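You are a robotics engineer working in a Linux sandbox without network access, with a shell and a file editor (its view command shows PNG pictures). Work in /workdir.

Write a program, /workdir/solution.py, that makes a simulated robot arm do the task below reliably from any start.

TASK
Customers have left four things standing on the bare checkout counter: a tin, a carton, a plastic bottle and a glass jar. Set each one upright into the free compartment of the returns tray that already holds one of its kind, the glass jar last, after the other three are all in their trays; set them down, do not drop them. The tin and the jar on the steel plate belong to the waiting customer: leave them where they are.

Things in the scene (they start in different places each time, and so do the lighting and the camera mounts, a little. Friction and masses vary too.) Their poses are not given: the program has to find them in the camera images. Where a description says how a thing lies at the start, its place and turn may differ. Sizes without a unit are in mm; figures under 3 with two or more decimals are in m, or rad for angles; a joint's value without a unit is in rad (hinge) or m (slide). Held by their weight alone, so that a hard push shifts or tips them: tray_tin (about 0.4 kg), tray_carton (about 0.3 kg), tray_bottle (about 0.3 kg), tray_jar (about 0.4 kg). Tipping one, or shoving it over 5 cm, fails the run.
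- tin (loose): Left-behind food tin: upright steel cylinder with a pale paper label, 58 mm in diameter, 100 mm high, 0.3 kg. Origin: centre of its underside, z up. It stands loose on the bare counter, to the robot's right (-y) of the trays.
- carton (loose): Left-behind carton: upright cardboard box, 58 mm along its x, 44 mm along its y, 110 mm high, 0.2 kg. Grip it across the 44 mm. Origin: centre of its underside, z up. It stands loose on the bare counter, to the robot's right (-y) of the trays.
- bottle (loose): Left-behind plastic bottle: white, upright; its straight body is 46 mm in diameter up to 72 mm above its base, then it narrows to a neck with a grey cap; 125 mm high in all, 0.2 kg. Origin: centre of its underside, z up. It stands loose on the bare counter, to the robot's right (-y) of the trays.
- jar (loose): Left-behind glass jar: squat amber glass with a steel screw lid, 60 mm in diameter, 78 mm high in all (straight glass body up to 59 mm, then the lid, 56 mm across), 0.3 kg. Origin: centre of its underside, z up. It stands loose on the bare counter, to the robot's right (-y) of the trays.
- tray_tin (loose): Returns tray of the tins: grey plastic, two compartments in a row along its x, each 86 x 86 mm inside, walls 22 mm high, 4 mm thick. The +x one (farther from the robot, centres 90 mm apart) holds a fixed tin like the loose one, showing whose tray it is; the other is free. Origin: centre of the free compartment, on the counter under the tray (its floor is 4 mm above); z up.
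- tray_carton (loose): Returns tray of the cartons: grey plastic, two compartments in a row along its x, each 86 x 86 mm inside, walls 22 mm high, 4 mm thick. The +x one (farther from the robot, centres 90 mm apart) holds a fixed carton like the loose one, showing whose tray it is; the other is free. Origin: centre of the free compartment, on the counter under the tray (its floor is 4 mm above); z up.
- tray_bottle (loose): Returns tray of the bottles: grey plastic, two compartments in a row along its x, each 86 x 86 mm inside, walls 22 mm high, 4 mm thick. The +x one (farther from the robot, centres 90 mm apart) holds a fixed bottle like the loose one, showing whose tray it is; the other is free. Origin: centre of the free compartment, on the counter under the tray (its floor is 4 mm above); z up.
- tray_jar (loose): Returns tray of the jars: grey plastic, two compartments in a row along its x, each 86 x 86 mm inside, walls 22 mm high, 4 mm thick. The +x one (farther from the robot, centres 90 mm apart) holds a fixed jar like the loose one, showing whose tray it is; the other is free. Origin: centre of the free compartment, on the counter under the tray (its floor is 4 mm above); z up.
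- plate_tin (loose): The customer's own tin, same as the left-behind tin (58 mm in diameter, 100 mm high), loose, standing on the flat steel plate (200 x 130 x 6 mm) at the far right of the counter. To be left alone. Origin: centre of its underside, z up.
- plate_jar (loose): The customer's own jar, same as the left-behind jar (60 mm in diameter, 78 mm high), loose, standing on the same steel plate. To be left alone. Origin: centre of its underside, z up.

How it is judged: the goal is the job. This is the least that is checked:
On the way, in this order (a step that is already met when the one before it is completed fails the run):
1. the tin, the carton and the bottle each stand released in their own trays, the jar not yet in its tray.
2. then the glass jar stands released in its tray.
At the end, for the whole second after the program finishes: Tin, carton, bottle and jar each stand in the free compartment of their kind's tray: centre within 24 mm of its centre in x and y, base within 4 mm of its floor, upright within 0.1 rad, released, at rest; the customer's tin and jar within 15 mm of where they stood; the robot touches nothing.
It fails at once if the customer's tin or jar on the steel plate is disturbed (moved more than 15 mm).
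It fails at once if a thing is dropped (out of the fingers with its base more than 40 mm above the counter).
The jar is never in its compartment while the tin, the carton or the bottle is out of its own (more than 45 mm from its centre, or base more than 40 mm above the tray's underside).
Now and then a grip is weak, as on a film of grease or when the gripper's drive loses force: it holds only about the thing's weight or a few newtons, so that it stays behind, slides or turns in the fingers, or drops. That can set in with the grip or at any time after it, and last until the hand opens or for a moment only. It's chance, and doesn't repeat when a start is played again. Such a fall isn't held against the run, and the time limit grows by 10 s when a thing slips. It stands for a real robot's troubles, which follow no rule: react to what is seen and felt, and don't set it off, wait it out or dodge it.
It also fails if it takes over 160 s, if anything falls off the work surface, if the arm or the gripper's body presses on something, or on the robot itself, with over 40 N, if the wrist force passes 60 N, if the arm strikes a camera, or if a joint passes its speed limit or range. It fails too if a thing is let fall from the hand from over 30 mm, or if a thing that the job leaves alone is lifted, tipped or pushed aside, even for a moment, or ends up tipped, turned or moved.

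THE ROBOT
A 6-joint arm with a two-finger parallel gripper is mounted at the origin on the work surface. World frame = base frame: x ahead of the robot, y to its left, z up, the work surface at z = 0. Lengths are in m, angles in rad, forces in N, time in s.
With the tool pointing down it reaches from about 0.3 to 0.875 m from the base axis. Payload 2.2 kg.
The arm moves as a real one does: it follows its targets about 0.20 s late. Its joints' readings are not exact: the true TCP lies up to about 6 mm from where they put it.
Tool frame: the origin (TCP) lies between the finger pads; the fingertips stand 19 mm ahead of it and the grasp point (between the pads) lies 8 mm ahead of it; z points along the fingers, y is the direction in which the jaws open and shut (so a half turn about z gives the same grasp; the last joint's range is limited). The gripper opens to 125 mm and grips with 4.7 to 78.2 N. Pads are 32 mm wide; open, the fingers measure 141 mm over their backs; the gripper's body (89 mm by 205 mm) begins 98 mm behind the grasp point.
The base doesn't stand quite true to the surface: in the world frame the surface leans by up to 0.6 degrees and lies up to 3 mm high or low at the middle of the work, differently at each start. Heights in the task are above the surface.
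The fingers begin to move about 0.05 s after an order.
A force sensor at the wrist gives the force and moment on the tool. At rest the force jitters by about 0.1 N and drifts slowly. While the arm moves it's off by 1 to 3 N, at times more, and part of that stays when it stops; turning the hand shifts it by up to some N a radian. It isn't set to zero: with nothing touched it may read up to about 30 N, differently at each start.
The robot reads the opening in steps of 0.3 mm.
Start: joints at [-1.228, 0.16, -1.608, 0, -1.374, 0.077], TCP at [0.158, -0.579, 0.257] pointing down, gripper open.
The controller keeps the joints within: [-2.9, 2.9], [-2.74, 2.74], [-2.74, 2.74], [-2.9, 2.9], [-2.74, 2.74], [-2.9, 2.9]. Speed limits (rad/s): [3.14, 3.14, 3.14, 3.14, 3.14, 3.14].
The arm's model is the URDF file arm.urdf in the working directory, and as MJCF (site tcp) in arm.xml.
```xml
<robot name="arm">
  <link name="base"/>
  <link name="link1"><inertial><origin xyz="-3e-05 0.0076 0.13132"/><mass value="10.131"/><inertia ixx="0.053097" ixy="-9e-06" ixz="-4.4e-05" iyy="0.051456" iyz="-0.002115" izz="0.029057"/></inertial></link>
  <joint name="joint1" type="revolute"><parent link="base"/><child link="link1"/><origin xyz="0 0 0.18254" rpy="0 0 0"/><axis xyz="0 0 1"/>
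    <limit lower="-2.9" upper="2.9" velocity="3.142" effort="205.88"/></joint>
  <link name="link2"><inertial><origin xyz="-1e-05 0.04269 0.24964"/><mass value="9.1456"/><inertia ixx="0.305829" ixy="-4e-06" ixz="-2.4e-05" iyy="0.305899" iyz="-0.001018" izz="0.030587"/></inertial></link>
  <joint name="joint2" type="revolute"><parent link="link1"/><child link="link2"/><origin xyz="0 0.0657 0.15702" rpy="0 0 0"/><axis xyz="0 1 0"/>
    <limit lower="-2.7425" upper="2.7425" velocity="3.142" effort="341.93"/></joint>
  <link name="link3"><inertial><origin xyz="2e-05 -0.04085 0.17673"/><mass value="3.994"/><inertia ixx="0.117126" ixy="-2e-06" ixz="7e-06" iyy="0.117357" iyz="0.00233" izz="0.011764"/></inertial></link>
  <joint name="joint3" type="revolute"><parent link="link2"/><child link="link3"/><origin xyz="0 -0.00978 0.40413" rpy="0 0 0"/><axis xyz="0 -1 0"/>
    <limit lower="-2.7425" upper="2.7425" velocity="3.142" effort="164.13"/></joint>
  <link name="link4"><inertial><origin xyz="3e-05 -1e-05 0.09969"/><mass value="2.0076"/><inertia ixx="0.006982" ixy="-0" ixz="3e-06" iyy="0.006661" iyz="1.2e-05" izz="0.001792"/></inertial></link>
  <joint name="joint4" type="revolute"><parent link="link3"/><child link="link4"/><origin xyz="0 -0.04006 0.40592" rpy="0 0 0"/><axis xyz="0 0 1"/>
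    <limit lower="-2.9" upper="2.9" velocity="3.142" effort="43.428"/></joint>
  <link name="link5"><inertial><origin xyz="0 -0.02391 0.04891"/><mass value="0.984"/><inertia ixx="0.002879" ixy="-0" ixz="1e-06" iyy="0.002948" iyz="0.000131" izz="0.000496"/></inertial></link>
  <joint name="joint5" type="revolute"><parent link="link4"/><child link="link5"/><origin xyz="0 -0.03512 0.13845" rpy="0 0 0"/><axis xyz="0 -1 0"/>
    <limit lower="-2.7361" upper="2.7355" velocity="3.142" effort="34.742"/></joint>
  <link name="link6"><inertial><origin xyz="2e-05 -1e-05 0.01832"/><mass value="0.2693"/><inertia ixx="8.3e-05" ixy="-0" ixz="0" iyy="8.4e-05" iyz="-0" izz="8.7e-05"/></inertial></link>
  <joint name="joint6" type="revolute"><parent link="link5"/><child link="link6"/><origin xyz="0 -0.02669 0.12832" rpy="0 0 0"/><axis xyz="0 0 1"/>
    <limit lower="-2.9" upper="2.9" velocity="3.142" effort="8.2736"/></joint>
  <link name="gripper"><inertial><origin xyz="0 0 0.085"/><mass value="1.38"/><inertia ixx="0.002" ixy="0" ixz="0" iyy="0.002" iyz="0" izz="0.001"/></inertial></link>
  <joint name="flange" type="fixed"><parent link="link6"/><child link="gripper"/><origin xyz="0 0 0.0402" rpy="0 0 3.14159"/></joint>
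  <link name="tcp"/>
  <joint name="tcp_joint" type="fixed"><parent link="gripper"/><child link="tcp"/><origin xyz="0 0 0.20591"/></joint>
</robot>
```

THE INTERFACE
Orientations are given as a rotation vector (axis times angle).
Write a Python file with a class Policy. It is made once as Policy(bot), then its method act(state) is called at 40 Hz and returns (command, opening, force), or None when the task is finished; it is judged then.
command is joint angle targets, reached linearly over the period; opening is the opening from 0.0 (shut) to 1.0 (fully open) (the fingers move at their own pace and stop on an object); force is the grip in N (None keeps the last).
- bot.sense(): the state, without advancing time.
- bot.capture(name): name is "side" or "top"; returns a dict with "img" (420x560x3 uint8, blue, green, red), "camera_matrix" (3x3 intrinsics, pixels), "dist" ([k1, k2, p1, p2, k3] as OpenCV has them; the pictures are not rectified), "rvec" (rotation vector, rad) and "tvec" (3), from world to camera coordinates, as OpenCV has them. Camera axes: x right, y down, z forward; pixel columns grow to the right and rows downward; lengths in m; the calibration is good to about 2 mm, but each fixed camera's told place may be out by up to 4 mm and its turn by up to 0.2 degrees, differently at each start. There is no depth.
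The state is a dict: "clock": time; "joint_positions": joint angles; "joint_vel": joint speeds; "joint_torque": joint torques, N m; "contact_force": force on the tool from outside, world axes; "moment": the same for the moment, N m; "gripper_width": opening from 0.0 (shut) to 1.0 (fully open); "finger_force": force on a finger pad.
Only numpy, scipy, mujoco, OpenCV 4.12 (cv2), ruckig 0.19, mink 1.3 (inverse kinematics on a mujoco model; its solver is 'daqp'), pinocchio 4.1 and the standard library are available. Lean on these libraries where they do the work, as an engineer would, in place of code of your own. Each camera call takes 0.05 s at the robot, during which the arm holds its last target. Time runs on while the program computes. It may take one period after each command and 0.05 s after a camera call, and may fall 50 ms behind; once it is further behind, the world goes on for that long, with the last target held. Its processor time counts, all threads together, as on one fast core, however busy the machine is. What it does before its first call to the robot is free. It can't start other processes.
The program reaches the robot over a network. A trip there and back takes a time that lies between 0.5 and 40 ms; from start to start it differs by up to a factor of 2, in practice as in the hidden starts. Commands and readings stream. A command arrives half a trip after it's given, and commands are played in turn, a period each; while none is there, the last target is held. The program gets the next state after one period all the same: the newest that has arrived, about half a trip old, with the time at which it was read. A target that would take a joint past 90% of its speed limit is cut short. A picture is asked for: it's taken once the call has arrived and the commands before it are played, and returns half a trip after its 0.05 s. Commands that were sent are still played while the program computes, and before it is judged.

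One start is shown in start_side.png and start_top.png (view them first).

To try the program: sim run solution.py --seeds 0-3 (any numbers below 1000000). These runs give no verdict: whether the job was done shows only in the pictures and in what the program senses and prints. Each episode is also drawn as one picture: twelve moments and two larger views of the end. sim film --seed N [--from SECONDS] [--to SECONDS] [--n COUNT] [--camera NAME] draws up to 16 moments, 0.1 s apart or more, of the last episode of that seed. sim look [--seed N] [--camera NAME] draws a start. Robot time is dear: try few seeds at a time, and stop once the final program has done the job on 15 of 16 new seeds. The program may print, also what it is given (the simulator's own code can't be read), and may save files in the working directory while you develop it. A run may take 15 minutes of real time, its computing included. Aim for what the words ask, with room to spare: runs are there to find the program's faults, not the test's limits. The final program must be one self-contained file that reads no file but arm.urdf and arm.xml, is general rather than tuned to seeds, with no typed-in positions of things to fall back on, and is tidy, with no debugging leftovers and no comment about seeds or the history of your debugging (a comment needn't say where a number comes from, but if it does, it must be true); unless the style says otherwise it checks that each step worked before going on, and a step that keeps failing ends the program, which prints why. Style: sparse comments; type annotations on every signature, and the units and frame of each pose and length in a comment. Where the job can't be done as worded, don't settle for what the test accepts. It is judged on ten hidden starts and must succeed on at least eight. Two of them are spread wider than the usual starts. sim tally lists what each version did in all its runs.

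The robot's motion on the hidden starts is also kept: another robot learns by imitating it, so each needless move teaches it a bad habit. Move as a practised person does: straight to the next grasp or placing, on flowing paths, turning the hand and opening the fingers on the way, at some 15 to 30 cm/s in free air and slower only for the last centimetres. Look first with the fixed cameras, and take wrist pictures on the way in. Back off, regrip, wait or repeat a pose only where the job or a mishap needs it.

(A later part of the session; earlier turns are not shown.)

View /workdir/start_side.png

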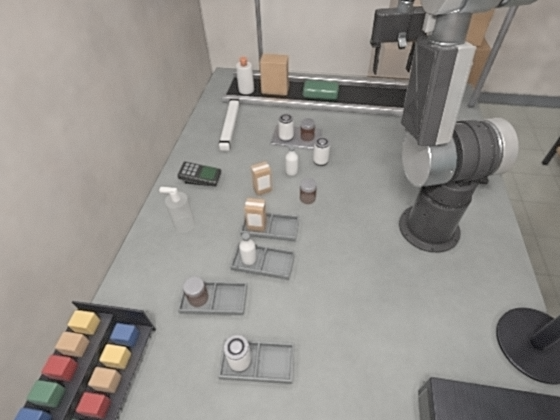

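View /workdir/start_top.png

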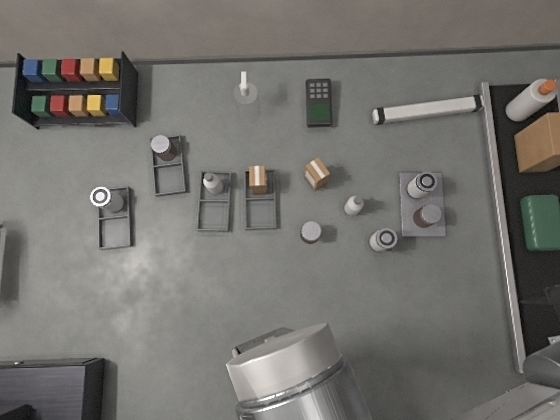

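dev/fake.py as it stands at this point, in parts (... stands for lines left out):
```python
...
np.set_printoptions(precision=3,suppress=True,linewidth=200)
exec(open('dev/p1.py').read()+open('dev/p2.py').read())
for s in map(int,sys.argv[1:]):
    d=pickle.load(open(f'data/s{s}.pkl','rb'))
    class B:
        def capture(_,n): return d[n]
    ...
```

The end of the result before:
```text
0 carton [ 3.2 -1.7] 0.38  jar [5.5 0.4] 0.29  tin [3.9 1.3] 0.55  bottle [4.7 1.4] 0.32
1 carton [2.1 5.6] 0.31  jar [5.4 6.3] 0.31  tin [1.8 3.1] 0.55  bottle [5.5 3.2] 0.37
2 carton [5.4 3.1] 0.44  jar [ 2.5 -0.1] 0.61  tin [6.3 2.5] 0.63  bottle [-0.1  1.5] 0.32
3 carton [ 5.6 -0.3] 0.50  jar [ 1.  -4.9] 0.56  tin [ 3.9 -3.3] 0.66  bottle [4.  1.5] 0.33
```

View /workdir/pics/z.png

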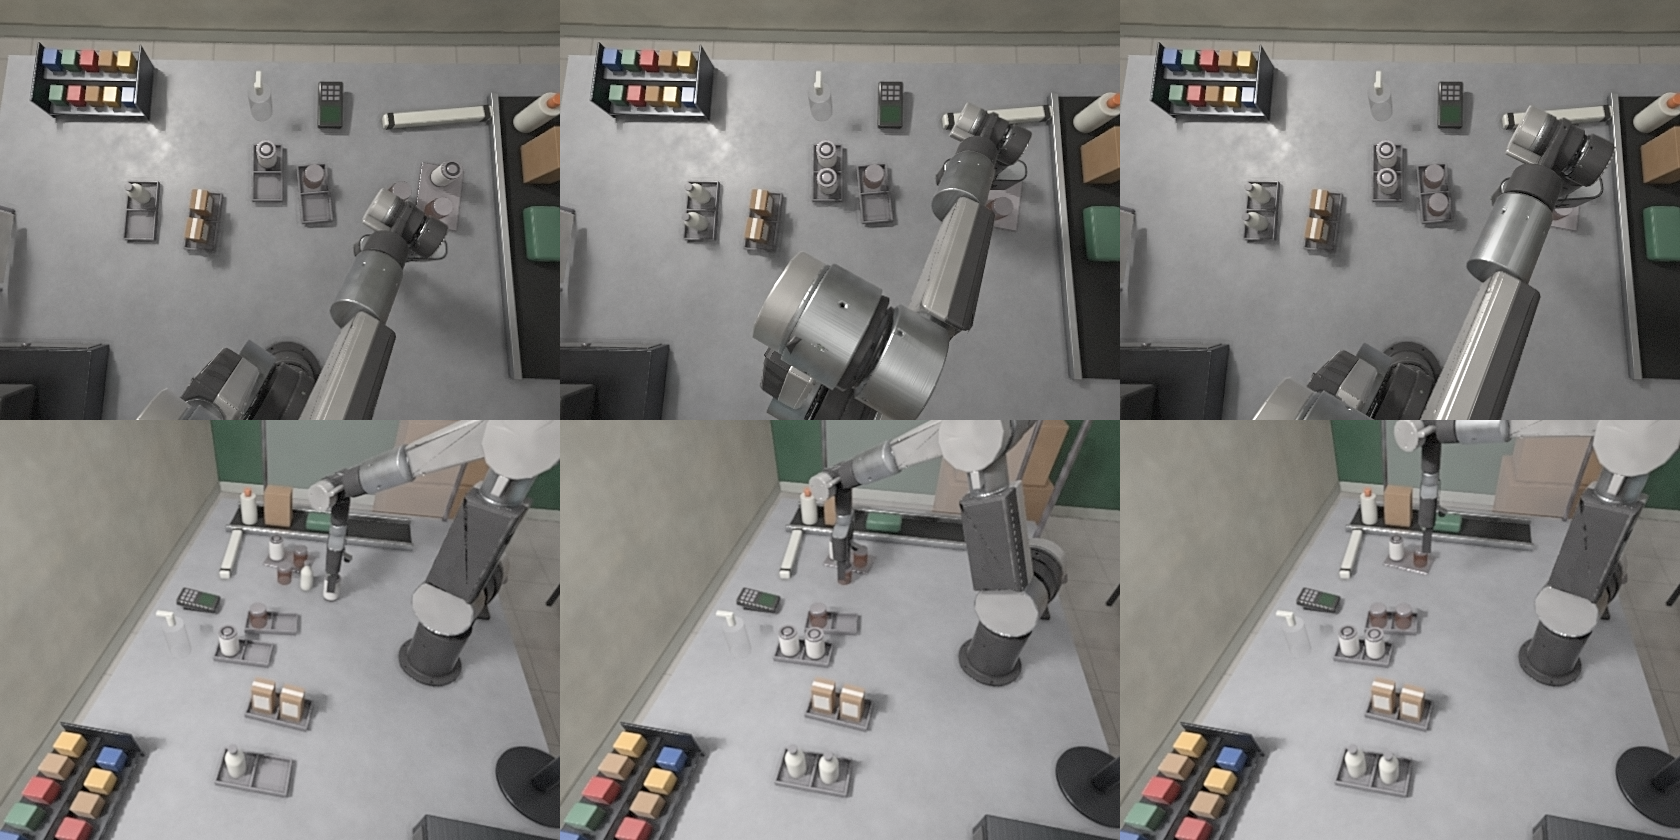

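```bash
cd /workdir; python - <<'E'
s=open('dev/p1.py').read()
a=s.index('class View:')
head=s[:a]
head=head.replace("from typing import Any, Callable, Generator, Iterator, Sequence","from typing import Any, Generator, Iterator, Sequence")
head=head.replace('''    def __matmul__(self, other: Pose) -> Pose:
        return Pose(self.place + self.turn @ other.place, self.turn @ other.turn)

    def inverse(self) -> Pose:
        return Pose(-self.turn.T @ self.place, self.turn.T)

''','''    def local(self, points: Array) -> Array:
        """points (m) from the parent frame to this one."""
        return (points - self.place) @ self.turn

''')
head=head.replace('''def grid(''','''def angle_between(first: Array, second: Array) -> Array:
    """rad between rotation matrices, or stacks of them."""
    return np.arccos(np.clip(((first * second).sum(axis=(-2, -1)) - 1) / 2, -1.0, 1.0))


def grid(''')
head=head.replace("return bool(self.pose.turn[2, 2] > 0.9)","return bool(self.pose.turn[2, 2] > 0.99)")
head=head.replace("@dataclass\nclass Thing","@dataclass(eq=False)\nclass Thing")
view=s[a:s.index('def refine(')]
view=view.replace('''        self.picture = cv2.undistort(shot["img"], intrinsics, shot["dist"])
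        blue, green, red = cv2.split(cv2.log(self.picture.astype(np.float32) + 12.0))''','''        self.focal = intrinsics[0, 0]
        self.picture = cv2.undistort(shot["img"], intrinsics, shot["dist"])
        blue, green, red = cv2.split(cv2.log(self.picture.astype(np.float32) + 12.0))''')
x=view.index('    def busyness'); y=view.index('    def match')
view=view[:x]+'''    def read(self, plane: Array, points: Array) -> Array:
        """Values of a picture-sized plane at points (m, world frame)."""
        u, v = np.clip(self.pixels(points), 0, np.array(plane.shape[::-1]) - 1).astype(int).T
        return plane[v, u]

    def shadow(self, balls: Array) -> Array:
        """Mask of the pixels behind balls: rows of centre (world frame) and radius, m."""
        mask = np.zeros(self.maps.shape[:2], np.uint8)
        depths = (balls[:, :3] - self.centre) @ self.matrix[2]
        for pixel, radius, depth in zip(self.pixels(balls[:, :3]), balls[:, 3], depths):
            if depth > 0.1:
                cv2.circle(mask, (int(pixel[0]), int(pixel[1])), int(self.focal * radius / depth), 1, -1)
        return mask

    def sees(self, points: Array, balls: Array) -> bool:
        """Whether the balls leave most of the points (m, world frame) in sight."""
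        return bool(self.read(self.shadow(balls), points).mean() < 0.2)

'''+view[y:]
rest='''def energy(maps: Array, window: int) -> Array:
    """Mean square of gradient maps over a window (pixels)."""
    return cv2.blur(cv2.transform(maps ** 2, np.ones((1, 4))), (window, window))


def blank(views: Sequence[View], things: Sequence[Thing]) -> None:
    for view, thing in itertools.product(views, things):
        view.blank(thing.hull())


def refine(views: Sequence[View], shapes: Sequence[Shape], pose: Pose, free: bool = False) -> tuple[Pose, float]:
    """Best pose (world frame) of joined shapes near the given one; unless free it keeps its height and lean."""
    shape, score = shapes[0], 0.0
    turnable = not (shape.is_round and abs(pose.turn[2, 2]) > 0.999)
    moves = grid(*[(0, -1, 1) if on else (0,) for on in (True, True, free, free, free, free or turnable)])
    half = shape.size[2] / 2
    for step in (0.004,) * (4 if free else 0) + (0.003, 0.003, 0.0015, 0.0008):
        turns = Rotation.from_rotvec(moves[:, 3:] * step * 2 / max(shape.size)).as_matrix() @ pose.turn
        places = pose.place + moves[:, :3] * step + half * (pose.turn[:, 2] - turns[:, :, 2])
        scores = sum(match(views, part, places, turns) for part in shapes)
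        best = int(scores.argmax())
        pose, score = Pose(places[best], turns[best]), float(scores[best])
    return pose, score


def search(views: Sequence[View], kind: str, spots: Array, turns: Array, count: int = 1) -> list[Thing]:
    """The best separate matches, best first, of a thing resting on each spot (m, world frame) with each turn."""
    shape = SHAPES[kind]
    lifts = np.abs(turns[:, 2]) @ shape.size / 2  # m from the spot up to the thing's centre
    places = (spots[:, None] + lifts[:, None] * UP - turns[:, :, 2] * shape.size[2] / 2).reshape(-1, 3)
    spots, turns = np.repeat(spots, len(turns), axis=0), np.tile(turns, (len(spots), 1, 1))
    scores = match(views, shape, places, turns)
    found = []
    for _ in range(count):
        best = int(scores.argmax())
        found.append(Thing(kind, *refine(views, [shape], Pose(places[best], turns[best]))))
        scores[np.linalg.norm(spots - spots[best], axis=1) < 0.04] = -1.0
    return sorted(found, key=lambda thing: -thing.score)


def standing_turns(kind: str) -> Array:
    return spin(UP, np.zeros(1) if SHAPES[kind].is_round else np.arange(6) * np.pi / 6)


def lying_turns(kind: str) -> Array:
    sides = [(1, 0, 0)] if SHAPES[kind].is_round else [(1, 0, 0), (0, 1, 0)]
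    return np.concatenate([spin(UP, np.arange(24) * np.pi / 12) @ spin(side, np.pi / 2) for side in sides])


def around(place: Array, reach: float) -> Array:
    """Spots within reach (m) of a place (m, world frame), in x and y."""
    steps = np.arange(-reach, reach + 1e-6, 0.004)
    return place + grid(steps, steps, (0.0,))


def apart(spots: Array, things: Sequence[Thing], gap: float) -> Array:
    """The spots (m, world frame) farther than gap (m, over the counter) from every thing."""
    for thing in things:
        spots = spots[np.linalg.norm((spots - thing.centre)[:, :2], axis=1) > gap]
    return spots


def fit_tray(views: Sequence[View], thing: Thing) -> tuple[Pose, float]:
    """The best tray round a thing, as the pose (world frame) of its filled compartment, and its score."""
    turns = spin(UP, np.linspace(-0.8, 0.8, 41))
    place = np.append(thing.pose.place[:2], TRAY_FLOOR)
    scores = match(views, TRAY, np.tile(place, (len(turns), 1)), turns)
    pose, score = refine(views, [TRAY, thing.shape], Pose(place, turns[scores.argmax()]))
    return pose, (score + float(match(views, TRAY, pose.place[None], pose.turn[None])[0])) / 3


def fit_plate(views: Sequence[View], tin: Thing, jar: Thing) -> tuple[Pose, float]:
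    """The best plate under a tin and a jar, as the pose (world frame) of its top's centre, and its score."""
    middle, row = (tin.pose.place + jar.pose.place) / 2, tin.pose.place - jar.pose.place
    moves = grid(*[np.arange(-3, 4) * 0.005] * 2, (0,), np.arange(-6, 7) * 0.07)
    places = np.append(middle[:2], PLATE.size[2]) + moves[:, :3]
    turns = spin(UP, np.arctan2(row[1], row[0]) + moves[:, 3])
    best = match(views, PLATE, places, turns).argmax()
    return refine(views, [PLATE], Pose(places[best], turns[best]))


class Scene:
    """Where everything on the counter is. shots are pictures from the top and the side camera."""

    def __init__(self, shots: Sequence[Shot]) -> None:
        self.first_shots = shots
        self.offsets = np.zeros((2, 3))  # m, world frame: corrections of the cameras' told places
        spots = grid(np.arange(0.15, 0.86, 0.005), np.arange(-0.62, 0.75, 0.005), (TRAY_FLOOR / 2,))
        reach = np.linalg.norm(spots, axis=1)
        self.spots = spots[(reach > 0.26) & (reach < 0.95)]  # m, world frame: where a thing may be
        found = self.candidates(shots)
        views = self.views(shots)

        self.samples: dict[str, Thing] = {}  # the fixed thing in each tray, in the tray's turn
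        for kind, things in found.items():
            fits = [fit_tray(views, thing) for thing in things]
            best = int(np.argmax([score for _, score in fits]))
            if fits[best][1] < FAINT:
                raise Failure(f"no tray with a {kind} in it is to be seen")
            self.samples[kind] = Thing(kind, fits[best][0], things.pop(best).score)

        pairs = [(tin, jar) for tin in found["tin"] for jar in found["jar"]
                 if np.linalg.norm(tin.pose.place - jar.pose.place) < PLATE.size[0] - tin.shape.size[0] / 2]
        if not pairs:
            raise Failure("the customer's tin and jar are not to be seen together")
        # The plate is at the far right: of two pairs that fit a plate alike, the one farther right is on it.
        self.customers = max(pairs, key=lambda pair: fit_plate(views, *pair)[1] - sum(t.centre[1] for t in pair))
        self.plate = fit_plate(views, *self.customers)[0]  # world frame

        trays_begin = min(self.slot(kind).place[1] for kind in found)  # m, world y
        self.loose: dict[str, Thing] = {}
        for kind, things in found.items():
            left = [thing for thing in things if thing not in self.customers and thing.centre[1] < trays_begin]
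            if not left or left[0].score < FAINT:
                raise Failure(f"no loose {kind} is to be seen")
            self.loose[kind] = left[0]
        self.first_sight = dict(self.loose)

    def views(self, shots: Sequence[Shot]) -> list[View]:
        return [View(shot, offset) for shot, offset in zip(shots, self.offsets)]

    def candidates(self, shots: Sequence[Shot]) -> dict[str, list[Thing]]:
        """Standing things of each kind, best first. The plainest are found first and blanked out."""
        views = self.views(shots)
        busy = views[0].read(energy(views[0].maps, 21), self.spots + 0.05 * UP)
        spots = self.spots[busy > np.quantile(busy, 0.6)]
        found: dict[str, list[Thing]] = {}
        for kind, count in (("carton", 2), ("jar", 3), ("tin", 3)):
            found[kind] = search(views, kind, spots, standing_turns(kind), count + 2)[:count]
            spots = apart(spots, found[kind], 0.045)
            blank(views, found[kind])
        known = [thing for things in found.values() for thing in things]
        self.align(self.views(shots), known)
        views = self.views(shots)
        for thing in known:
            thing.pose, thing.score = refine(views, [thing.shape], thing.pose)
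        blank(views, known)
        found["bottle"] = search(views, "bottle", spots, standing_turns("bottle"), 10)
        return found

    def align(self, views: Sequence[View], things: Sequence[Thing]) -> None:
        """Shifts the cameras until they agree; along y, where the side one looks aslant, it gives way more."""
        top, side = ([refine([view], [thing.shape], thing.pose)[0].place for thing in things] for view in views)
        gap = np.median(np.subtract(side, top), axis=0)  # m, world frame
        share = np.array([0.5, 0.25, 0.0])
        self.offsets = np.array([share * gap, (share - 1.0) * gap])

    def slot(self, kind: str) -> Pose:
        """Centre of the free compartment's floor, world frame."""
        filled = self.samples[kind].pose
        return filled.shifted(-TRAY_PITCH * filled.turn[:, 0])

    def others(self, kind: str | None) -> list[Thing]:
        """All things but the loose one of a kind."""
        return [*self.samples.values(), *self.customers, *(t for t in self.loose.values() if t.kind != kind)]

    def is_home(self, kind: str) -> bool:
        thing = self.loose[kind]
        return thing.upright and bool(np.all(np.abs(self.slot(kind).local(thing.pose.place)) < (0.022, 0.022, 0.01)))

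    def confirm(self, kind: str, views: Sequence[View], arm: Array, share: float) -> bool | None:
        """Whether a thing is where it is thought to be, matching at least share as well as at first sight.

        Its pose is corrected if so. None if the arm (balls, m, world frame) hides it from both cameras.
        """
        thing = self.loose[kind]
        views = [view for view in views if view.sees(thing.hull(), arm)]
        if not views:
            return None
        places = around(thing.pose.place, 0.012)
        scores = match(views, thing.shape, places, np.tile(thing.pose.turn, (len(places), 1, 1)))
        pose, score = refine(views, [thing.shape], Pose(places[scores.argmax()], thing.pose.turn))
        if score < max(share * self.first_sight[kind].score, FAINT):
            return False
        self.loose[kind] = Thing(kind, pose, score)
        return True

    def follow_trays(self, views: Sequence[View], arm: Array) -> None:
        """Finds the trays anew that the arm (balls, m, world frame) leaves in sight."""
        for kind, sample in self.samples.items():
            if all(view.sees(sample.hull() - TRAY_PITCH / 2 * sample.pose.turn[:, 0], arm) for view in views):
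                near = search(views, kind, around(sample.pose.place, 0.036), standing_turns(kind))[0]
                pose, score = fit_tray(views, near)
                if score > 1.5 * FAINT:
                    sample.pose = pose

    def find(self, kind: str, shots: Sequence[Shot], arm: Array) -> bool:
        """Looks for a lost thing, any way up, among the edges that are new and not the arm's (balls, m, world frame)."""
        views, before = self.views(shots), self.views(self.first_shots)
        blank(before, list(self.first_sight.values()))
        for view, old in zip(views, before):
            new = cv2.dilate((energy(view.maps - old.maps, 5) > 0.05).astype(np.uint8), np.ones((5, 5)))
            view.maps *= (new & (1 - view.shadow(arm)))[:, :, None]
        blank(views, self.others(kind))
        spots = apart(self.spots, self.others(kind), 0.035)
        busy = np.min([view.read(energy(view.maps, 17), spots + 0.035 * UP) for view in views], axis=0)
        spots = spots[np.argsort(-busy)[:1500]]
        standing, lying = standing_turns(kind), lying_turns(kind)
        level = [thing for turns in (standing, standing @ DOWN, lying) for thing in search(views, kind, spots, turns, 2)]
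        best = max(level, key=lambda thing: thing.score)
        # On a tray's rim it may lie raised or lean.
        spots = around(np.append(best.centre[:2], 0.012), 0.028)
        leaning = spin(UP, np.arange(16) * np.pi / 8) @ spin((1, 0, 0), 0.5)
        starts = level + [search(views, kind, spots, turns)[0] for turns in (lying, leaning)]
        askew = max((Thing(kind, *refine(views, [SHAPES[kind]], thing.pose, True)) for thing in starts),
                    key=lambda thing: thing.score)
        if askew.score > 1.2 * best.score:
            best = askew
        if best.score < max(0.5 * self.first_sight[kind].score, FAINT):
            return False
        self.loose[kind] = best
        return True
'''
head=head.replace('UP = np.array([0.0, 0.0, 1.0])\n','Shot = dict[str, Any]\nUP = np.array([0.0, 0.0, 1.0])\nDOWN = np.diag([1.0, -1.0, -1.0])  # a frame upside down, its y along the world\'s\n')
head+='FAINT = 0.17  # a match below this score counts as nothing\n\n\n'
open('dev/p1.py','w').write(head+view.replace('dict[str, Any]','Shot')+rest)

s=open('dev/p2.py').read()
s=s[:s.index('# ---------------------------------------------------------------- the job')]
s=s.replace("DOWN = np.diag([1.0, -1.0, -1.0])  # the tool pointing down, its jaws along the world's y\n","")
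s=s.replace("FINGER_GAP = 0.014  # m between each open finger and the thing\n","")
s=s.replace("TURN_RATE = 1.4","TURN_RATE = 1.2")
s=s.replace('''    sides = grid((-0.045, 0.045), np.linspace(-0.103, 0.103, 5), (-0.15,))
    return np.vstack([fingers, palm, sides])''','''    sides = grid((-0.045, 0.045), np.linspace(-0.103, 0.103, 5), (-0.15,))
    bracket_and_wrist = grid((-0.08, 0.08), (-0.02, 0.02), (-0.125, -0.24))
    return np.vstack([fingers, palm, sides, bracket_and_wrist])''')
s=s.replace("for thing in scene.fixed + [thing for kind, thing in scene.loose.items() if kind != without]:","for thing in scene.others(without):")
x=s.index("        for slot in scene.slots.values():"); y=s.index("        self.rows = np.array")
s=s[:x]+'''        trays = [(scene.slot(kind).shifted(TRAY_PITCH / 2 * scene.slot(kind).turn[:, 0]), TRAY) for kind in SHAPES]
        for pose, shape in trays + [(scene.plate, PLATE)]:
            yaw = np.arctan2(pose.turn[1, 0], pose.turn[0, 0])
            rows.append((*pose.place[:2], yaw, shape.size[0] / 2, shape.size[1] / 2, 0.0, shape.size[2]))
'''+s[y:]
x=s.index("    def sample(self"); y=s.index("        done = np.clip")
s=s[:x]+'''    def sample(self, step: float) -> tuple[Array, Array]:
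        """Places (m, world frame) and turns every step (m), or closer where the hand turns fast."""
        begin, finish = self.turning
        twist = angle_between(self.start.turn, self.end.turn) / max(finish - begin, 1e-3)  # rad/m
        places = resample(self.points, step / np.clip(0.1 * twist, 1.0, 6.0))
'''+s[y:]
x=s.index("def plan_arc"); y=s.index("    bows = [")
s=s[:x]+'''def plan_arc(start: Pose, end: Pose, obstacles: Obstacles, points: Array, rise: float, fall: float) -> Arc | None:
    """The shortest arc, of at least that rise and fall (m), on which points (m, hand frame) keep clear."""
    across = np.linalg.norm((end.place - start.place)[:2])
    rises, falls = (least + np.array([0.0, 0.03, 0.06, 0.09, 0.125]) for least in (rise, fall))
'''+s[y:]
s=s.replace('''    if least > MARGIN / 2:
        raise Failure("there is no clear path for the hand")
    return best
''','''    return best if least < MARGIN / 2 else None
''')
s=s.replace('''def timed(arc: Arc, final_speed: float, final_stretch: float) -> list[Pose]:
    """Hand poses a period apart; the last final_stretch (m) is run at final_speed (m/s)."""''','''def timed(arc: Arc, ending: Sequence[tuple[float, float]]) -> list[Pose]:
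    """Hand poses a period apart. ending gives the top speed (m/s) at distances (m) from the end."""''')
s=s.replace("final_speed + 4.5 * np.maximum(arc.length - final_stretch - run, 0.0)])","np.interp(arc.length - run, *np.transpose(ending), right=CRUISE)])")
s+='''XX'''
s=s.replace('''        return self.configuration.q.copy()


XX''','''        return self.configuration.q.copy()

    def follow(self, arc: Arc, joints: Array) -> Array | None:
        """The joints at the arc's end; None if it leads out of reach, near a limit or through a straight wrist."""
        for place, turn in zip(*arc.sample(0.035)):
            joints = self.joints(Pose(place, turn), joints)
            wrist = self.configuration.data.body("link5").xpos
            if (np.abs(joints).max() > 2.7 or abs(joints[4]) < 0.35 or abs(joints[2]) < 0.3
                    or np.hypot(*wrist[:2]) < 0.25 or np.linalg.norm(self.hand(joints).place - place) > 0.003):
                return None
        return joints

    def balls(self, joints: Array) -> Array:
        """Balls that cover the arm roughly: rows of centre (world frame) and radius, m."""
        hand = self.hand(joints)
        knots = [np.append(self.configuration.data.body(name).xpos, radius) for name, radius in
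                 (("link2", 0.12), ("link3", 0.12), ("link4", 0.065), ("link5", 0.08), ("link6", 0.06),
                  ("gripper", 0.05))]
        links = [np.linspace(a, b, 8) for a, b in zip(knots, knots[1:])]
        body = grid((0.0,), np.linspace(-0.075, 0.075, 4), (-0.13, -0.18), (0.045,))
        fingers = grid((0.0,), (-0.04, 0.0, 0.04), np.linspace(-0.08, -0.005, 4), (0.018,))
        gripper = np.vstack([body, fingers])
        gripper[:, :3] = hand.place + gripper[:, :3] @ hand.turn.T
        return np.vstack(links + [gripper])


# ---------------------------------------------------------------- choosing grasps and places

@dataclass(frozen=True)
class Grasp:
    hand: Pose  # world frame
    width: float  # m of thing between the pads
    opening: float  # m, on the way in and out
    righting: Array  # rotation, world frame, that stands the thing up, or lays it down if it is on its head
    room: float  # m between the open hand and whatever is nearest


def grasps(thing: Thing, obstacles: Obstacles, liked: Array) -> list[Grasp]:
    """Ways to take a thing, best first: with room for the fingers, then near the liked turn of the hand."""
    shape, turn = thing.shape, thing.pose.turn
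    axis = turn[:, 2]
    lean = float(np.arccos(np.clip(axis[2], -1.0, 1.0)))
    if shape.is_round and abs(axis[2]) > 0.99:
        jaws = [(spin(UP, yaw) @ liked[:, 1], shape.size[1]) for yaw in np.arange(-12, 12) * np.pi / 24]
    elif shape.is_round:
        jaws = [(np.cross(axis, UP), shape.size[1])]
    else:
        side = 1 if abs(turn[2, 1]) < 0.7 else 0
        jaws = [(turn[:, side], shape.size[side])]
    place = thing.pose.place + axis * (shape.grip_height if lean < 0.7 else shape.size[2] / 2)
    if lean > 0.7:
        place = place + UP * max(0.003, 0.030 - place[2])
    options = []
    for (jaw, width), flip in itertools.product(jaws, (1, -1)):
        jaw = flip * jaw * (1, 1, 0) / np.hypot(*jaw[:2])
        vertical = np.column_stack([np.cross(jaw, -UP), jaw, -UP])
        if lean > 2.4:
            righting = spin(jaw, np.pi / 2)
        else:
            righting = Rotation.align_vectors([UP], [axis])[0].as_matrix()
        swing = Rotation.from_matrix(righting).as_rotvec()
        for share in (0.5, 0.4, 0.6) if lean > 0.7 else (1.0,):
            hand = Pose(place, Rotation.from_rotvec(-share * swing).as_matrix() @ vertical)
            for gap in (0.014, 0.009):
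                opening = width + 2 * gap
                room = float(obstacles.clearance(hand_points(opening), place[None], hand.turn[None]).min())
                merit = min(room, 0.022) + min(room, gap) - 0.004 * angle_between(hand.turn, liked)
                options.append((merit, Grasp(hand, width, opening, righting, room)))
    return [grasp for _, grasp in sorted(options, key=lambda option: -option[0]) if grasp.room > 0.002]


def resting(held: Array, turn: Array, spot: Array) -> Pose:
    """The hand pose with that turn that rests the held points (m, hand frame) on a spot (m, world frame)."""
    points = held @ turn.T
    return Pose(spot - np.append(points[:, :2].mean(axis=0), points[:, 2].min()), turn)


def free_spots(obstacles: Obstacles, near: Array) -> Array:
    """Spots (m, world frame) on the bare counter with room to work, the nearest to a place first."""
    steps = np.arange(-7, 8) * 0.04
    spots = near * (1, 1, 0) + grid(steps, steps, (0.0,))
    reach = np.linalg.norm(spots, axis=1)
    spots = spots[(reach > 0.36) & (reach < 0.72) & (np.abs(spots[:, 1]) < spots[:, 0]) & (spots[:, 0] < 0.66)]
    room = obstacles.clearance(np.zeros((1, 3)), spots, np.tile(np.eye(3), (len(spots), 1, 1)) ).min(axis=1)
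    spots = spots[room > 0.06]
    return spots[np.argsort(np.linalg.norm(spots - near, axis=1))]


# ---------------------------------------------------------------- the job

Command = tuple[Array, float, float]
Steps = Generator[Command, None, Any]

GRIP, HARD_GRIP = 22.0, 60.0  # N
TOUCH = 3.2  # N of rise in the upward force that mean contact
OVERRUN = 0.012  # m that a set-down may go below where contact is due
CARRY_HEIGHT = 0.065  # m: a thing that has slid down in the fingers still clears the trays' walls
ARRIVAL = ((0.0, 0.03), (0.05, CRUISE))  # m from the end, m/s
LANDING = ((0.0, CREEP), (OVERRUN + 0.007, CREEP), (OVERRUN + 0.02, 0.075), (OVERRUN + 0.04, 0.10), (0.09, CRUISE))
FEELING = ((0.0, CREEP), (OVERRUN + 0.007, 0.035), (0.09, 0.04), (0.14, CRUISE))
TRIES = 5  # for each thing


class Mishap(Exception):
    """A step went wrong, and a thing may not be where it was thought to be."""

    def __init__(self, kind: str, what: str) -> None:
        super().__init__(f"the {kind} {what}")
        self.kind = kind


@dataclass(frozen=True)
class Transfer:
    kind: str
    grasp: Grasp
    approach: Arc
    goal: Pose  # hand pose, world frame, at which the thing is due to touch down
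    to_tray: bool


class Policy:
    def __init__(self, bot: Any) -> None:
        self.bot = bot
        self.arm = Arm()
        self.state: dict[str, Any] = {}
        self.opening, self.force = FULL_OPENING, GRIP  # m, N: as ordered
        self.drift = np.zeros(3)  # m, world frame: how far from its aim a thing is seen to land
        self.unchecked: set[str] = set()  # set down in their trays, but not yet seen there
        self.steps = self.job()

    def act(self, state: dict[str, Any]) -> Command | None:
        self.state = state
        try:
            return next(self.steps, None)
        except Failure as failure:
            print(f"Stopped: {failure}.")
            return None

    def job(self) -> Steps:
        self.target = self.state["joint_positions"].copy()  # rad, as ordered
        self.hand = self.arm.hand(self.target)  # world frame, as ordered
        self.scene = Scene(self.shots())
        tries = dict.fromkeys(SHAPES, 0)
        while True:
            left = [kind for kind in SHAPES if not self.scene.is_home(kind)]
            try:
                if not left:
                    yield from self.finish()
                    print("Done: all four things stand in their trays.")
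                    return
                transfer = self.choose([kind for kind in left if kind != "jar"] or left)
                yield from self.move(transfer)
            except Mishap as mishap:
                print(f"{self.state['clock']:.1f} s: {mishap}.")
                tries[mishap.kind] += 1
                if tries[mishap.kind] >= TRIES:
                    raise Failure(f"{mishap}, and {TRIES} tries with it have failed") from None
                yield from self.recover(mishap.kind)

    # -- sensing and ordering

    @property
    def width(self) -> float:
        """m between the pads."""
        return self.state["gripper_width"] * FULL_OPENING

    @property
    def measured(self) -> Pose:
        """The hand pose by the joints' readings, world frame."""
        return self.arm.hand(self.state["joint_positions"])

    @property
    def balls(self) -> Array:
        return self.arm.balls(self.state["joint_positions"])

    def shots(self) -> list[Shot]:
        return [self.bot.capture("top"), self.bot.capture("side")]

    def order(self, hand: Pose | None = None) -> Command:
        """The command for a hand pose (world frame), or for holding the last."""
        if hand is not None:
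            self.hand, self.target = hand, self.arm.joints(hand, self.target)
        return self.target, self.opening / FULL_OPENING, self.force

    def settle(self, within: float) -> Steps:
        """Waits until the lagging arm is within that distance (m) of its target."""
        for _ in range(30):
            yield self.order()
            if np.linalg.norm(self.measured.place - self.hand.place) < within:
                return

    # -- planning

    def choose(self, kinds: Sequence[str]) -> Transfer:
        """The next transfer: of the things with room for the fingers, the one nearest the trays."""
        options = {}
        for kind in kinds:
            liked = self.scene.slot(kind).turn @ DOWN
            liked = min((liked, liked @ spin(UP, np.pi)), key=lambda turn: angle_between(turn, self.hand.turn))
            options[kind] = grasps(self.scene.loose[kind], Obstacles(self.scene, kind), liked)
        ranked = sorted((kind for kind in kinds if options[kind]),
                        key=lambda kind: -20 * min(options[kind][0].room, 0.015) - self.scene.loose[kind].centre[1])
        for kind in ranked:
            for transfer in self.transfers(kind, options[kind][:8]):
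                return transfer
        raise Failure(f"there is no clear way to take the {' or the '.join(kinds)}")

    def transfers(self, kind: str, options: Sequence[Grasp]) -> Iterator[Transfer]:
        """Transfers that the arm can make: into the tray, or else, for a fallen thing, onto the counter."""
        thing, obstacles = self.scene.loose[kind], Obstacles(self.scene, kind)
        for to_tray, grasp in itertools.product((True, False)[:1 if thing.upright else 2], options):
            if to_tray and (grasp.righting @ thing.pose.turn)[2, 2] < 0.9:
                continue
            approach = plan_arc(self.hand, grasp.hand, Obstacles(self.scene), hand_points(grasp.opening),
                                0.05 if self.hand.place[2] < 0.17 else 0.0, 0.05)
            joints = self.arm.follow(approach, self.target) if approach else None
            if joints is None:
                continue
            for goal in self.goals(thing, grasp, obstacles, to_tray):
                if self.arm.follow(Arc(grasp.hand, goal, 0.1, 0.1, 0.0), joints) is not None:
                    yield Transfer(kind, grasp, approach, goal, to_tray)

    def goals(self, thing: Thing, grasp: Grasp, obstacles: Obstacles, to_tray: bool) -> list[Pose]:
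        """Hand poses (world frame) with room to set the thing down, the least turned first; square in a tray."""
        held, turn = grasp.hand.local(thing.hull()), grasp.righting @ grasp.hand.turn
        slot = self.scene.slot(thing.kind)
        square = np.arctan2(slot.turn[1, 1], slot.turn[0, 1]) - np.arctan2(turn[1, 1], turn[0, 1])
        turns = spin(UP, square + np.arange(4) * np.pi / 2) @ turn
        if to_tray:
            spots = [slot.place - self.drift]
            turns = turns[::2] if thing.upright else turns
        else:
            spots = free_spots(obstacles, thing.centre)[:24:4]
        turns = turns[np.argsort(angle_between(turns, grasp.hand.turn))]
        goals = [resting(held, turn, spot) for spot in spots for turn in turns]
        points = hand_points(grasp.opening)
        return [goal for goal in goals if obstacles.clearance(points, goal.place[None], goal.turn[None]).min() > 0.008]

    # -- moving

    def move(self, transfer: Transfer) -> Steps:
        kind, grasp = transfer.kind, transfer.grasp
        thing = self.scene.loose[kind]
        yield from self.reach(transfer.approach, grasp.opening)
        self.check_trays(strict=kind == "jar")
        yield from self.grip(kind, grasp)
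        held = grasp.hand.local(thing.hull())
        rise = yield from self.carry(kind, held, transfer.goal, LANDING, 0.0)
        if rise is None or (transfer.to_tray and rise > 0.010):
            yield from self.park(kind, held, grasp.opening)
            raise Mishap(kind, "shifted in the fingers" if rise is None else "met something above its tray's floor")
        self.release(grasp.opening)
        yield from self.settle(1.0)
        self.note_rest(thing, grasp.hand, TRAY_FLOOR if transfer.to_tray else 0.0)
        if transfer.to_tray:
            self.scene.loose[kind] = Thing(kind, Pose(self.scene.slot(kind).place, self.scene.loose[kind].pose.turn))
            self.unchecked.add(kind)
        else:
            raise Mishap(kind, "had to be set down on the counter first")

    def note_rest(self, thing: Thing, taken: Pose, height: float) -> None:
        """Records a thing, taken with that hand pose (world frame), as resting at a height (m) under the hand."""
        turn = self.hand.turn @ taken.turn.T @ thing.pose.turn
        moved = Thing(thing.kind, Pose(self.hand.place + self.hand.turn @ taken.local(thing.pose.place), turn))
        moved.pose = moved.pose.shifted(UP * (height - moved.hull()[:, 2].min()))
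        self.scene.loose[thing.kind] = moved

    def reach(self, arc: Arc, opening: float) -> Steps:
        """Moves the empty hand, changing the opening (m) once it is clear of where it began."""
        poses = timed(arc, ARRIVAL)
        for _ in range(20):
            if self.width > self.opening - 0.012:
                break
            yield self.order()
        else:
            raise Failure("the fingers do not open")
        for count, pose in enumerate(poses):
            if np.linalg.norm((pose.place - arc.start.place)[:2]) > 0.05 or count > len(poses) / 2:
                self.opening = opening
            yield self.order(pose)

    def grip(self, kind: str, grasp: Grasp) -> Steps:
        """Closes on the thing, and once more if the grip comes out weak."""
        yield from self.settle(0.004)
        for _ in range(2):
            self.opening, self.force = 0.0, GRIP
            widths = []
            for _ in range(40):
                yield self.order()
                widths.append(self.width)
                stopped = len(widths) > 3 and widths[-3] - widths[-1] < 0.0004
                if stopped and (self.state["finger_force"] > 0.7 * GRIP or len(widths) > 16):
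                    break
            fits = abs(self.width - grasp.width) < 0.005
            if fits and self.state["finger_force"] > 0.5 * GRIP:
                return
            self.release(grasp.opening)
            for _ in range(10):
                yield self.order()
            if not fits:
                break
        raise Mishap(kind, "could not be gripped firmly")

    def carry(self, kind: str, held: Array, goal: Pose, ending: Sequence[tuple[float, float]], sag: float) -> Steps:
        """Carries the held points (m, hand frame), which may hang lower by sag (m), until they touch down at goal.

        Returns how far above the goal (m) that was, or None if the thing shifted between the pads.
        """
        width = self.width
        points = np.vstack([hand_points(width), held, held + sag * UP @ -self.hand.turn]) if sag else np.vstack([hand_points(width), held])
        base = (held @ self.hand.turn[2]).min() + self.hand.place[2]  # m above the counter
        arc = plan_arc(self.hand, goal.shifted(-OVERRUN * UP), Obstacles(self.scene, kind), points,
                       max(CARRY_HEIGHT + sag - base, 0.02), CARRY_HEIGHT + sag + OVERRUN)
        if arc is None:
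            raise Failure(f"there is no clear path for the {kind}")
        poses = timed(arc, ending)
        lifts = []  # N, upward
        for count, pose in enumerate(poses + poses[-1:] * 8):
            yield self.order(pose)
            lifts.append(self.state["contact_force"][2])
            if self.state["finger_force"] < 0.5 * GRIP:
                self.force = HARD_GRIP
            if abs(self.width - width) > 0.003:
                for ahead in (2, 3, 4):
                    yield self.order(poses[min(count + ahead - 1, len(poses) - 1)])
                return None
            above = self.measured.place - goal.place
            landing = count > len(poses) / 2 and np.hypot(*above[:2]) < 0.01 and above[2] < 0.05 + sag
            if landing and lifts[-1] - np.median(lifts[-12:-2]) > TOUCH + 50 * max(above[2] - sag - 0.01, 0.0):
                break
        rise = self.measured.place[2] - goal.place[2]
        yield self.order(goal.shifted((rise + 0.0005) * UP))
        for _ in range(2):
            yield self.order()
        return rise

    def release(self, opening: float) -> None:
        """opening in m."""
        self.opening, self.force = opening, GRIP

    def park(self, kind: str, held: Array, opening: float) -> Steps:
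        """Sets what is still in the fingers down on the nearest bare counter, by touch, and opens them (m)."""
        for _ in range(3):
            yield from self.settle(0.01)
            for _ in range(8):
                if self.width < 0.012:
                    break
                yield self.order()
            if self.width < 0.012:
                break
            spots = free_spots(Obstacles(self.scene, kind), self.hand.place)
            if not len(spots):
                raise Failure(f"there is no room to set the {kind} down")
            rise = yield from self.carry(kind, held, resting(held, self.hand.turn, spots[0]), FEELING, 0.05)
            if rise is not None:
                break
        else:
            raise Failure(f"the {kind} keeps shifting in the fingers")
        self.release(opening)
        yield self.order()

    # -- checking and recovering

    def check_trays(self, strict: bool) -> None:
        """Checks in fresh pictures what was set down since the last; if strict, nothing may stay unseen."""
        if not self.unchecked:
            return
        views, balls = self.scene.views(self.shots()), self.balls
        for kind in sorted(self.unchecked):
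            seen = self.scene.confirm(kind, views, balls, 0.5)
            if seen is None and not strict:
                continue
            self.unchecked.remove(kind)
            if not (seen and self.scene.is_home(kind)):
                raise Mishap(kind, "is not seen standing in its tray")
            miss = self.scene.loose[kind].pose.place - self.scene.slot(kind).place
            self.drift += 0.5 * np.clip(miss, -0.008, 0.008) * (1, 1, 0)

    def finish(self) -> Steps:
        """Lifts the hand clear, out of the side camera's way, and checks the last thing."""
        if self.unchecked:
            goal = Pose(np.append(self.hand.place[:2] - (0.0, 0.10), 0.20), self.hand.turn)
            yield from self.withdraw(goal)
            self.check_trays(strict=True)

    def withdraw(self, goal: Pose) -> Steps:
        """Moves the empty hand up above all things and on to a pose (world frame)."""
        rise = max(0.21 - self.hand.place[2], 0.0)
        yield from self.reach(Arc(self.hand, goal, rise, 0.0, 0.0), self.opening)
        yield from self.settle(0.015)

    def recover(self, kind: str) -> Steps:
        """Finds a thing again, and whatever it may have knocked, moving aside only as far as the cameras need."""
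        scene, near = self.scene, self.hand.place * (1, 1, 0)
        views = scene.views(self.shots())
        if self.hand.place[2] < 0.17 and np.linalg.norm(near - scene.loose[kind].pose.place) < 0.06:
            if not scene.is_home(kind) and scene.confirm(kind, views, self.balls, 0.75):
                return
        area = np.vstack([around(place * (1, 1, 0) + 0.05 * UP, 0.08)[::7] for place in (near, scene.loose[kind].centre)])
        for everywhere in (False, True):
            yield from self.withdraw(self.lookout(views, None if everywhere else area))
            shots, balls = self.shots(), self.balls
            views = scene.views(shots)
            scene.follow_trays(views, balls)
            lost = [other for other in SHAPES if other != kind and scene.confirm(other, views, balls, 0.5) is False]
            if all(scene.find(other, shots, balls) for other in [kind] + lost):
                self.unchecked.discard(kind)
                return
        raise Failure(f"the {' or the '.join([kind] + lost)} is nowhere to be seen")

    def lookout(self, views: Sequence[View], area: Array | None) -> Pose:
        """The nearest raised hand pose (world frame), to the right, that leaves an area (m, world frame) in sight.

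        Without an area, the farthest, which leaves the whole counter in sight.
        """
        bearing = np.arctan2(self.hand.place[1], self.hand.place[0])  # rad
        joints = self.target
        jaw = self.hand.turn[:, 1] * (1, 1, 0) / np.hypot(*self.hand.turn[:2, 1])
        turn = np.column_stack([np.cross(jaw, -UP), jaw, -UP])
        for angle in np.append(np.arange(bearing - 0.15, -1.3, -0.1), -1.3):
            pose = Pose(np.array([0.5 * np.cos(angle), 0.5 * np.sin(angle), 0.25]), turn)
            joints = self.arm.joints(pose, joints, 6)
            balls = self.arm.balls(joints)
            if area is not None and not any(view.read(view.shadow(balls), area).mean() > 0.05 for view in views):
                break
        return pose
''')
open('dev/p2.py','w').write(s)
E
cat > dev/fake.py <<'E'
import sys,pickle,time,numpy as np
np.set_printoptions(precision=2,suppress=True,linewidth=200)
exec(open('dev/p1.py').read()+open('dev/p2.py').read())
Scene.confirm=lambda *a:True
for s in map(int,sys.argv[1:]):
    d=pickle.load(open(f'data/s{s}.pkl','rb'))
    class B:
        def capture(_,n): return d[n]
    P=Policy(B()); st=dict(d['st']); Q=[];T=[]; st['contact_force']=np.zeros(3)
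    ch=P.choose
    def choose(k):
        global W
        t=ch(k); W=t.grasp.width; print('  ',t.kind,'room %.3f gap %.3f'%(t.grasp.room,(t.grasp.opening-W)/2),end=''); return t
    P.choose=choose
    while True:
        t=time.process_time(); r=P.act(st); T.append(time.process_time()-t)
        if r is None: break
        st['joint_positions']=r[0]; Q.append(r[0]); st['gripper_width']=r[1] or W/.125; st['finger_force']=0 if r[1] else r[2]
    Q=np.array(Q); print(s,len(Q)/40,abs(np.diff(Q,axis=0)).max(0)*40,Q.min(0)[5],Q.max(0)[5],np.sort(T)[::-1][:8])
E
OMP_NUM_THREADS=1 python dev/fake.py $(seq 0 15)
python - <<'E'
import pickle,cv2,numpy as np
exec(open('/workdir/dev/p1.py').read()+open('/workdir/dev/p2.py').read())
A=Arm(); out=[]
for s,i in ((3,4),(3,8),(0,10)):
    L,sh=pickle.load(open(f'/workdir/data/L{s}.pkl','rb')); t=np.array([l[0]['clock'] for l in L]); col=[]
    for c in (0,1):
        q=L[abs(t-sh[i+c][1]).argmin()][0]['joint_positions']; v=View(sh[i+c][2],np.zeros(3)); m=v.shadow(A.balls(q))
        cv2.drawContours(v.picture,cv2.findContours(m,1,1)[0],-1,(0,0,255)); col.append(v.picture)
        h=A.hand(q)
        for p in v.pixels(h.place+hand_points(.08)@h.turn.T): cv2.circle(v.picture,tuple(p.astype(int)),0,(0,255,0),-1)
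    out.append(np.vstack(col)); print(h.turn.round(2))
cv2.imwrite('/workdir/pics/z.png',np.hstack(out))
E
```

View /workdir/pics/z.png

```text
   carton room 0.015 gap 0.009   tin room 0.038 gap 0.014   bottle room 0.041 gap 0.014   jar room 0.046 gap 0.014Done: all four things stand in their trays.
0 31.85 [0.73 0.64 0.7  0.   0.57 0.75] -0.4040228037274196 1.0720522358912146 [3.18 0.59 0.49 0.46 0.29 0.11 0.07 0.07]
   carton room 0.041 gap 0.014   tin room 0.028 gap 0.014   bottle room 0.041 gap 0.014   jar room 0.041 gap 0.014Done: all four things stand in their trays.
1 30.025 [0.64 0.51 0.44 0.   0.56 0.99] -0.5624426617364356 0.6967703480809669 [3.71 0.76 0.52 0.47 0.42 0.09 0.09 0.07]
   bottle room 0.025 gap 0.014   tin room 0.023 gap 0.014   carton room 0.040 gap 0.014   jar room 0.044 gap 0.014Done: all four things stand in their trays.
2 30.7 [0.56 0.5  0.57 0.   0.55 0.85] -0.8597983218195644 0.797637163213611 [3.51 0.65 0.44 0.27 0.23 0.1  0.09 0.05]
   carton room 0.039 gap 0.014   tin room 0.037 gap 0.014   bottle room 0.041 gap 0.014   jar room 0.030 gap 0.014Done: all four things stand in their trays.
3 32.6 [0.75 0.66 0.74 0.   0.58 0.93] -0.566003317000347 0.8851444241622075 [3.81 0.67 0.62 0.52 0.29 0.2  0.06 0.04]
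   tin room 0.037 gap 0.014   carton room 0.043 gap 0.014   bottle room 0.041 gap 0.014   jar room 0.022 gap 0.014Done: all four things stand in their trays.
4 33.45 [0.82 0.66 0.76 0.   0.58 0.75] -0.49011818393044654 0.9395176906811454 [2.91 0.45 0.41 0.22 0.19 0.11 0.1  0.06]
   bottle room 0.054 gap 0.014   carton room 0.072 gap 0.014   tin room 0.046 gap 0.014   jar room 0.068 gap 0.014Done: all four things stand in their trays.
5 32.5 [0.71 0.68 0.79 0.   0.56 1.22] -1.1432444313268904 0.8621475331455944 [2.41 0.33 0.31 0.29 0.23 0.12 0.06 0.03]
   tin room 0.044 gap 0.014   carton room 0.047 gap 0.014   bottle room 0.037 gap 0.014   jar room 0.095 gap 0.014Done: all four things stand in their trays.
6 32.7 [0.76 0.64 0.68 0.   0.58 0.76] -0.6660751856822672 0.8835038388397572 [2.64 0.42 0.39 0.34 0.11 0.08 0.06 0.03]
   bottle room 0.025 gap 0.014   tin room 0.034 gap 0.014   carton room 0.070 gap 0.014   jar room 0.046 gap 0.014Done: all four things stand in their trays.
7 30.05 [0.81 0.61 0.67 0.   0.62 0.58] -0.36099088976556654 0.7383691932571729 [2.54 0.34 0.27 0.2  0.18 0.05 0.05 0.02]
   carton room 0.039 gap 0.014   tin room 0.059 gap 0.014   bottle room 0.041 gap 0.014   jar room 0.030 gap 0.014Done: all four things stand in their trays.
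8 31.05 [0.73 0.59 0.59 0.   0.6  0.73] -0.5583481151354698 0.9458455741696861 [2.35 0.49 0.49 0.36 0.2  0.08 0.05 0.04]
   carton room 0.049 gap 0.014   bottle room 0.027 gap 0.014   tin room 0.049 gap 0.014   jar room 0.041 gap 0.014Done: all four things stand in their trays.
9 31.35 [0.68 0.59 0.66 0.   0.62 0.9 ] -0.5946764771013213 0.9915600423421534 [2.79 0.51 0.4  0.22 0.18 0.1  0.09 0.04]
   bottle room 0.036 gap 0.014   tin room 0.056 gap 0.014   carton room 0.075 gap 0.014   jar room 0.082 gap 0.014Done: all four things stand in their trays.
10 32.925 [0.74 0.53 0.54 0.   0.6  0.74] -0.7388376253526318 0.851930405124106 [2.95 0.59 0.43 0.4  0.33 0.25 0.08 0.04]
   carton room 0.052 gap 0.014   tin room 0.032 gap 0.014   bottle room 0.076 gap 0.014   jar room 0.065 gap 0.014Done: all four things stand in their trays.
11 30.375 [0.66 0.62 0.71 0.01 0.6  0.66] -0.47468868081753834 0.8689603886070466 [2.97 0.56 0.44 0.42 0.09 0.07 0.06 0.04]
   bottle room 0.054 gap 0.014   tin room 0.052 gap 0.014   carton room 0.035 gap 0.014   jar room 0.031 gap 0.014Done: all four things stand in their trays.
12 31.225 [0.67 0.67 0.66 0.   0.62 0.99] -0.4944284936472369 0.8993270479262822 [3.34 0.58 0.19 0.17 0.1  0.1  0.08 0.06]
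   bottle room 0.054 gap 0.014   tin room 0.032 gap 0.014   carton room 0.066 gap 0.014   jar room 0.037 gap 0.014Done: all four things stand in their trays.
13 33.625 [0.72 0.65 0.75 0.   0.6  0.85] -0.6225913901524149 0.9472421606040925 [2.34 0.46 0.41 0.36 0.17 0.09 0.05 0.05]
   bottle room 0.057 gap 0.014   carton room 0.034 gap 0.014   tin room 0.049 gap 0.014   jar room 0.077 gap 0.014Done: all four things stand in their trays.
14 31.625 [0.8  0.68 0.79 0.   0.61 0.8 ] -0.5998457731785988 0.665569120436494 [2.66 0.34 0.33 0.3  0.29 0.21 0.1  0.08]
   tin room 0.033 gap 0.014   carton room 0.043 gap 0.014   bottle room 0.041 gap 0.014   jar room 0.030 gap 0.014Done: all four things stand in their trays.
15 30.675 [0.73 0.62 0.6  0.   0.59 0.88] -0.5508631050711906 0.7402246529608633 [2.47 0.48 0.38 0.32 0.24 0.11 0.08 0.03]
[[ 1. -0.  0.]
 [-0. -1. -0.]
 [ 0.  0. -1.]]
[[ 1.  0.  0.]
 [ 0. -1. -0.]
 [ 0.  0. -1.]]
[[ 1.   -0.08  0.  ]
 [-0.08 -1.    0.  ]
 [ 0.   -0.   -1.  ]]
```

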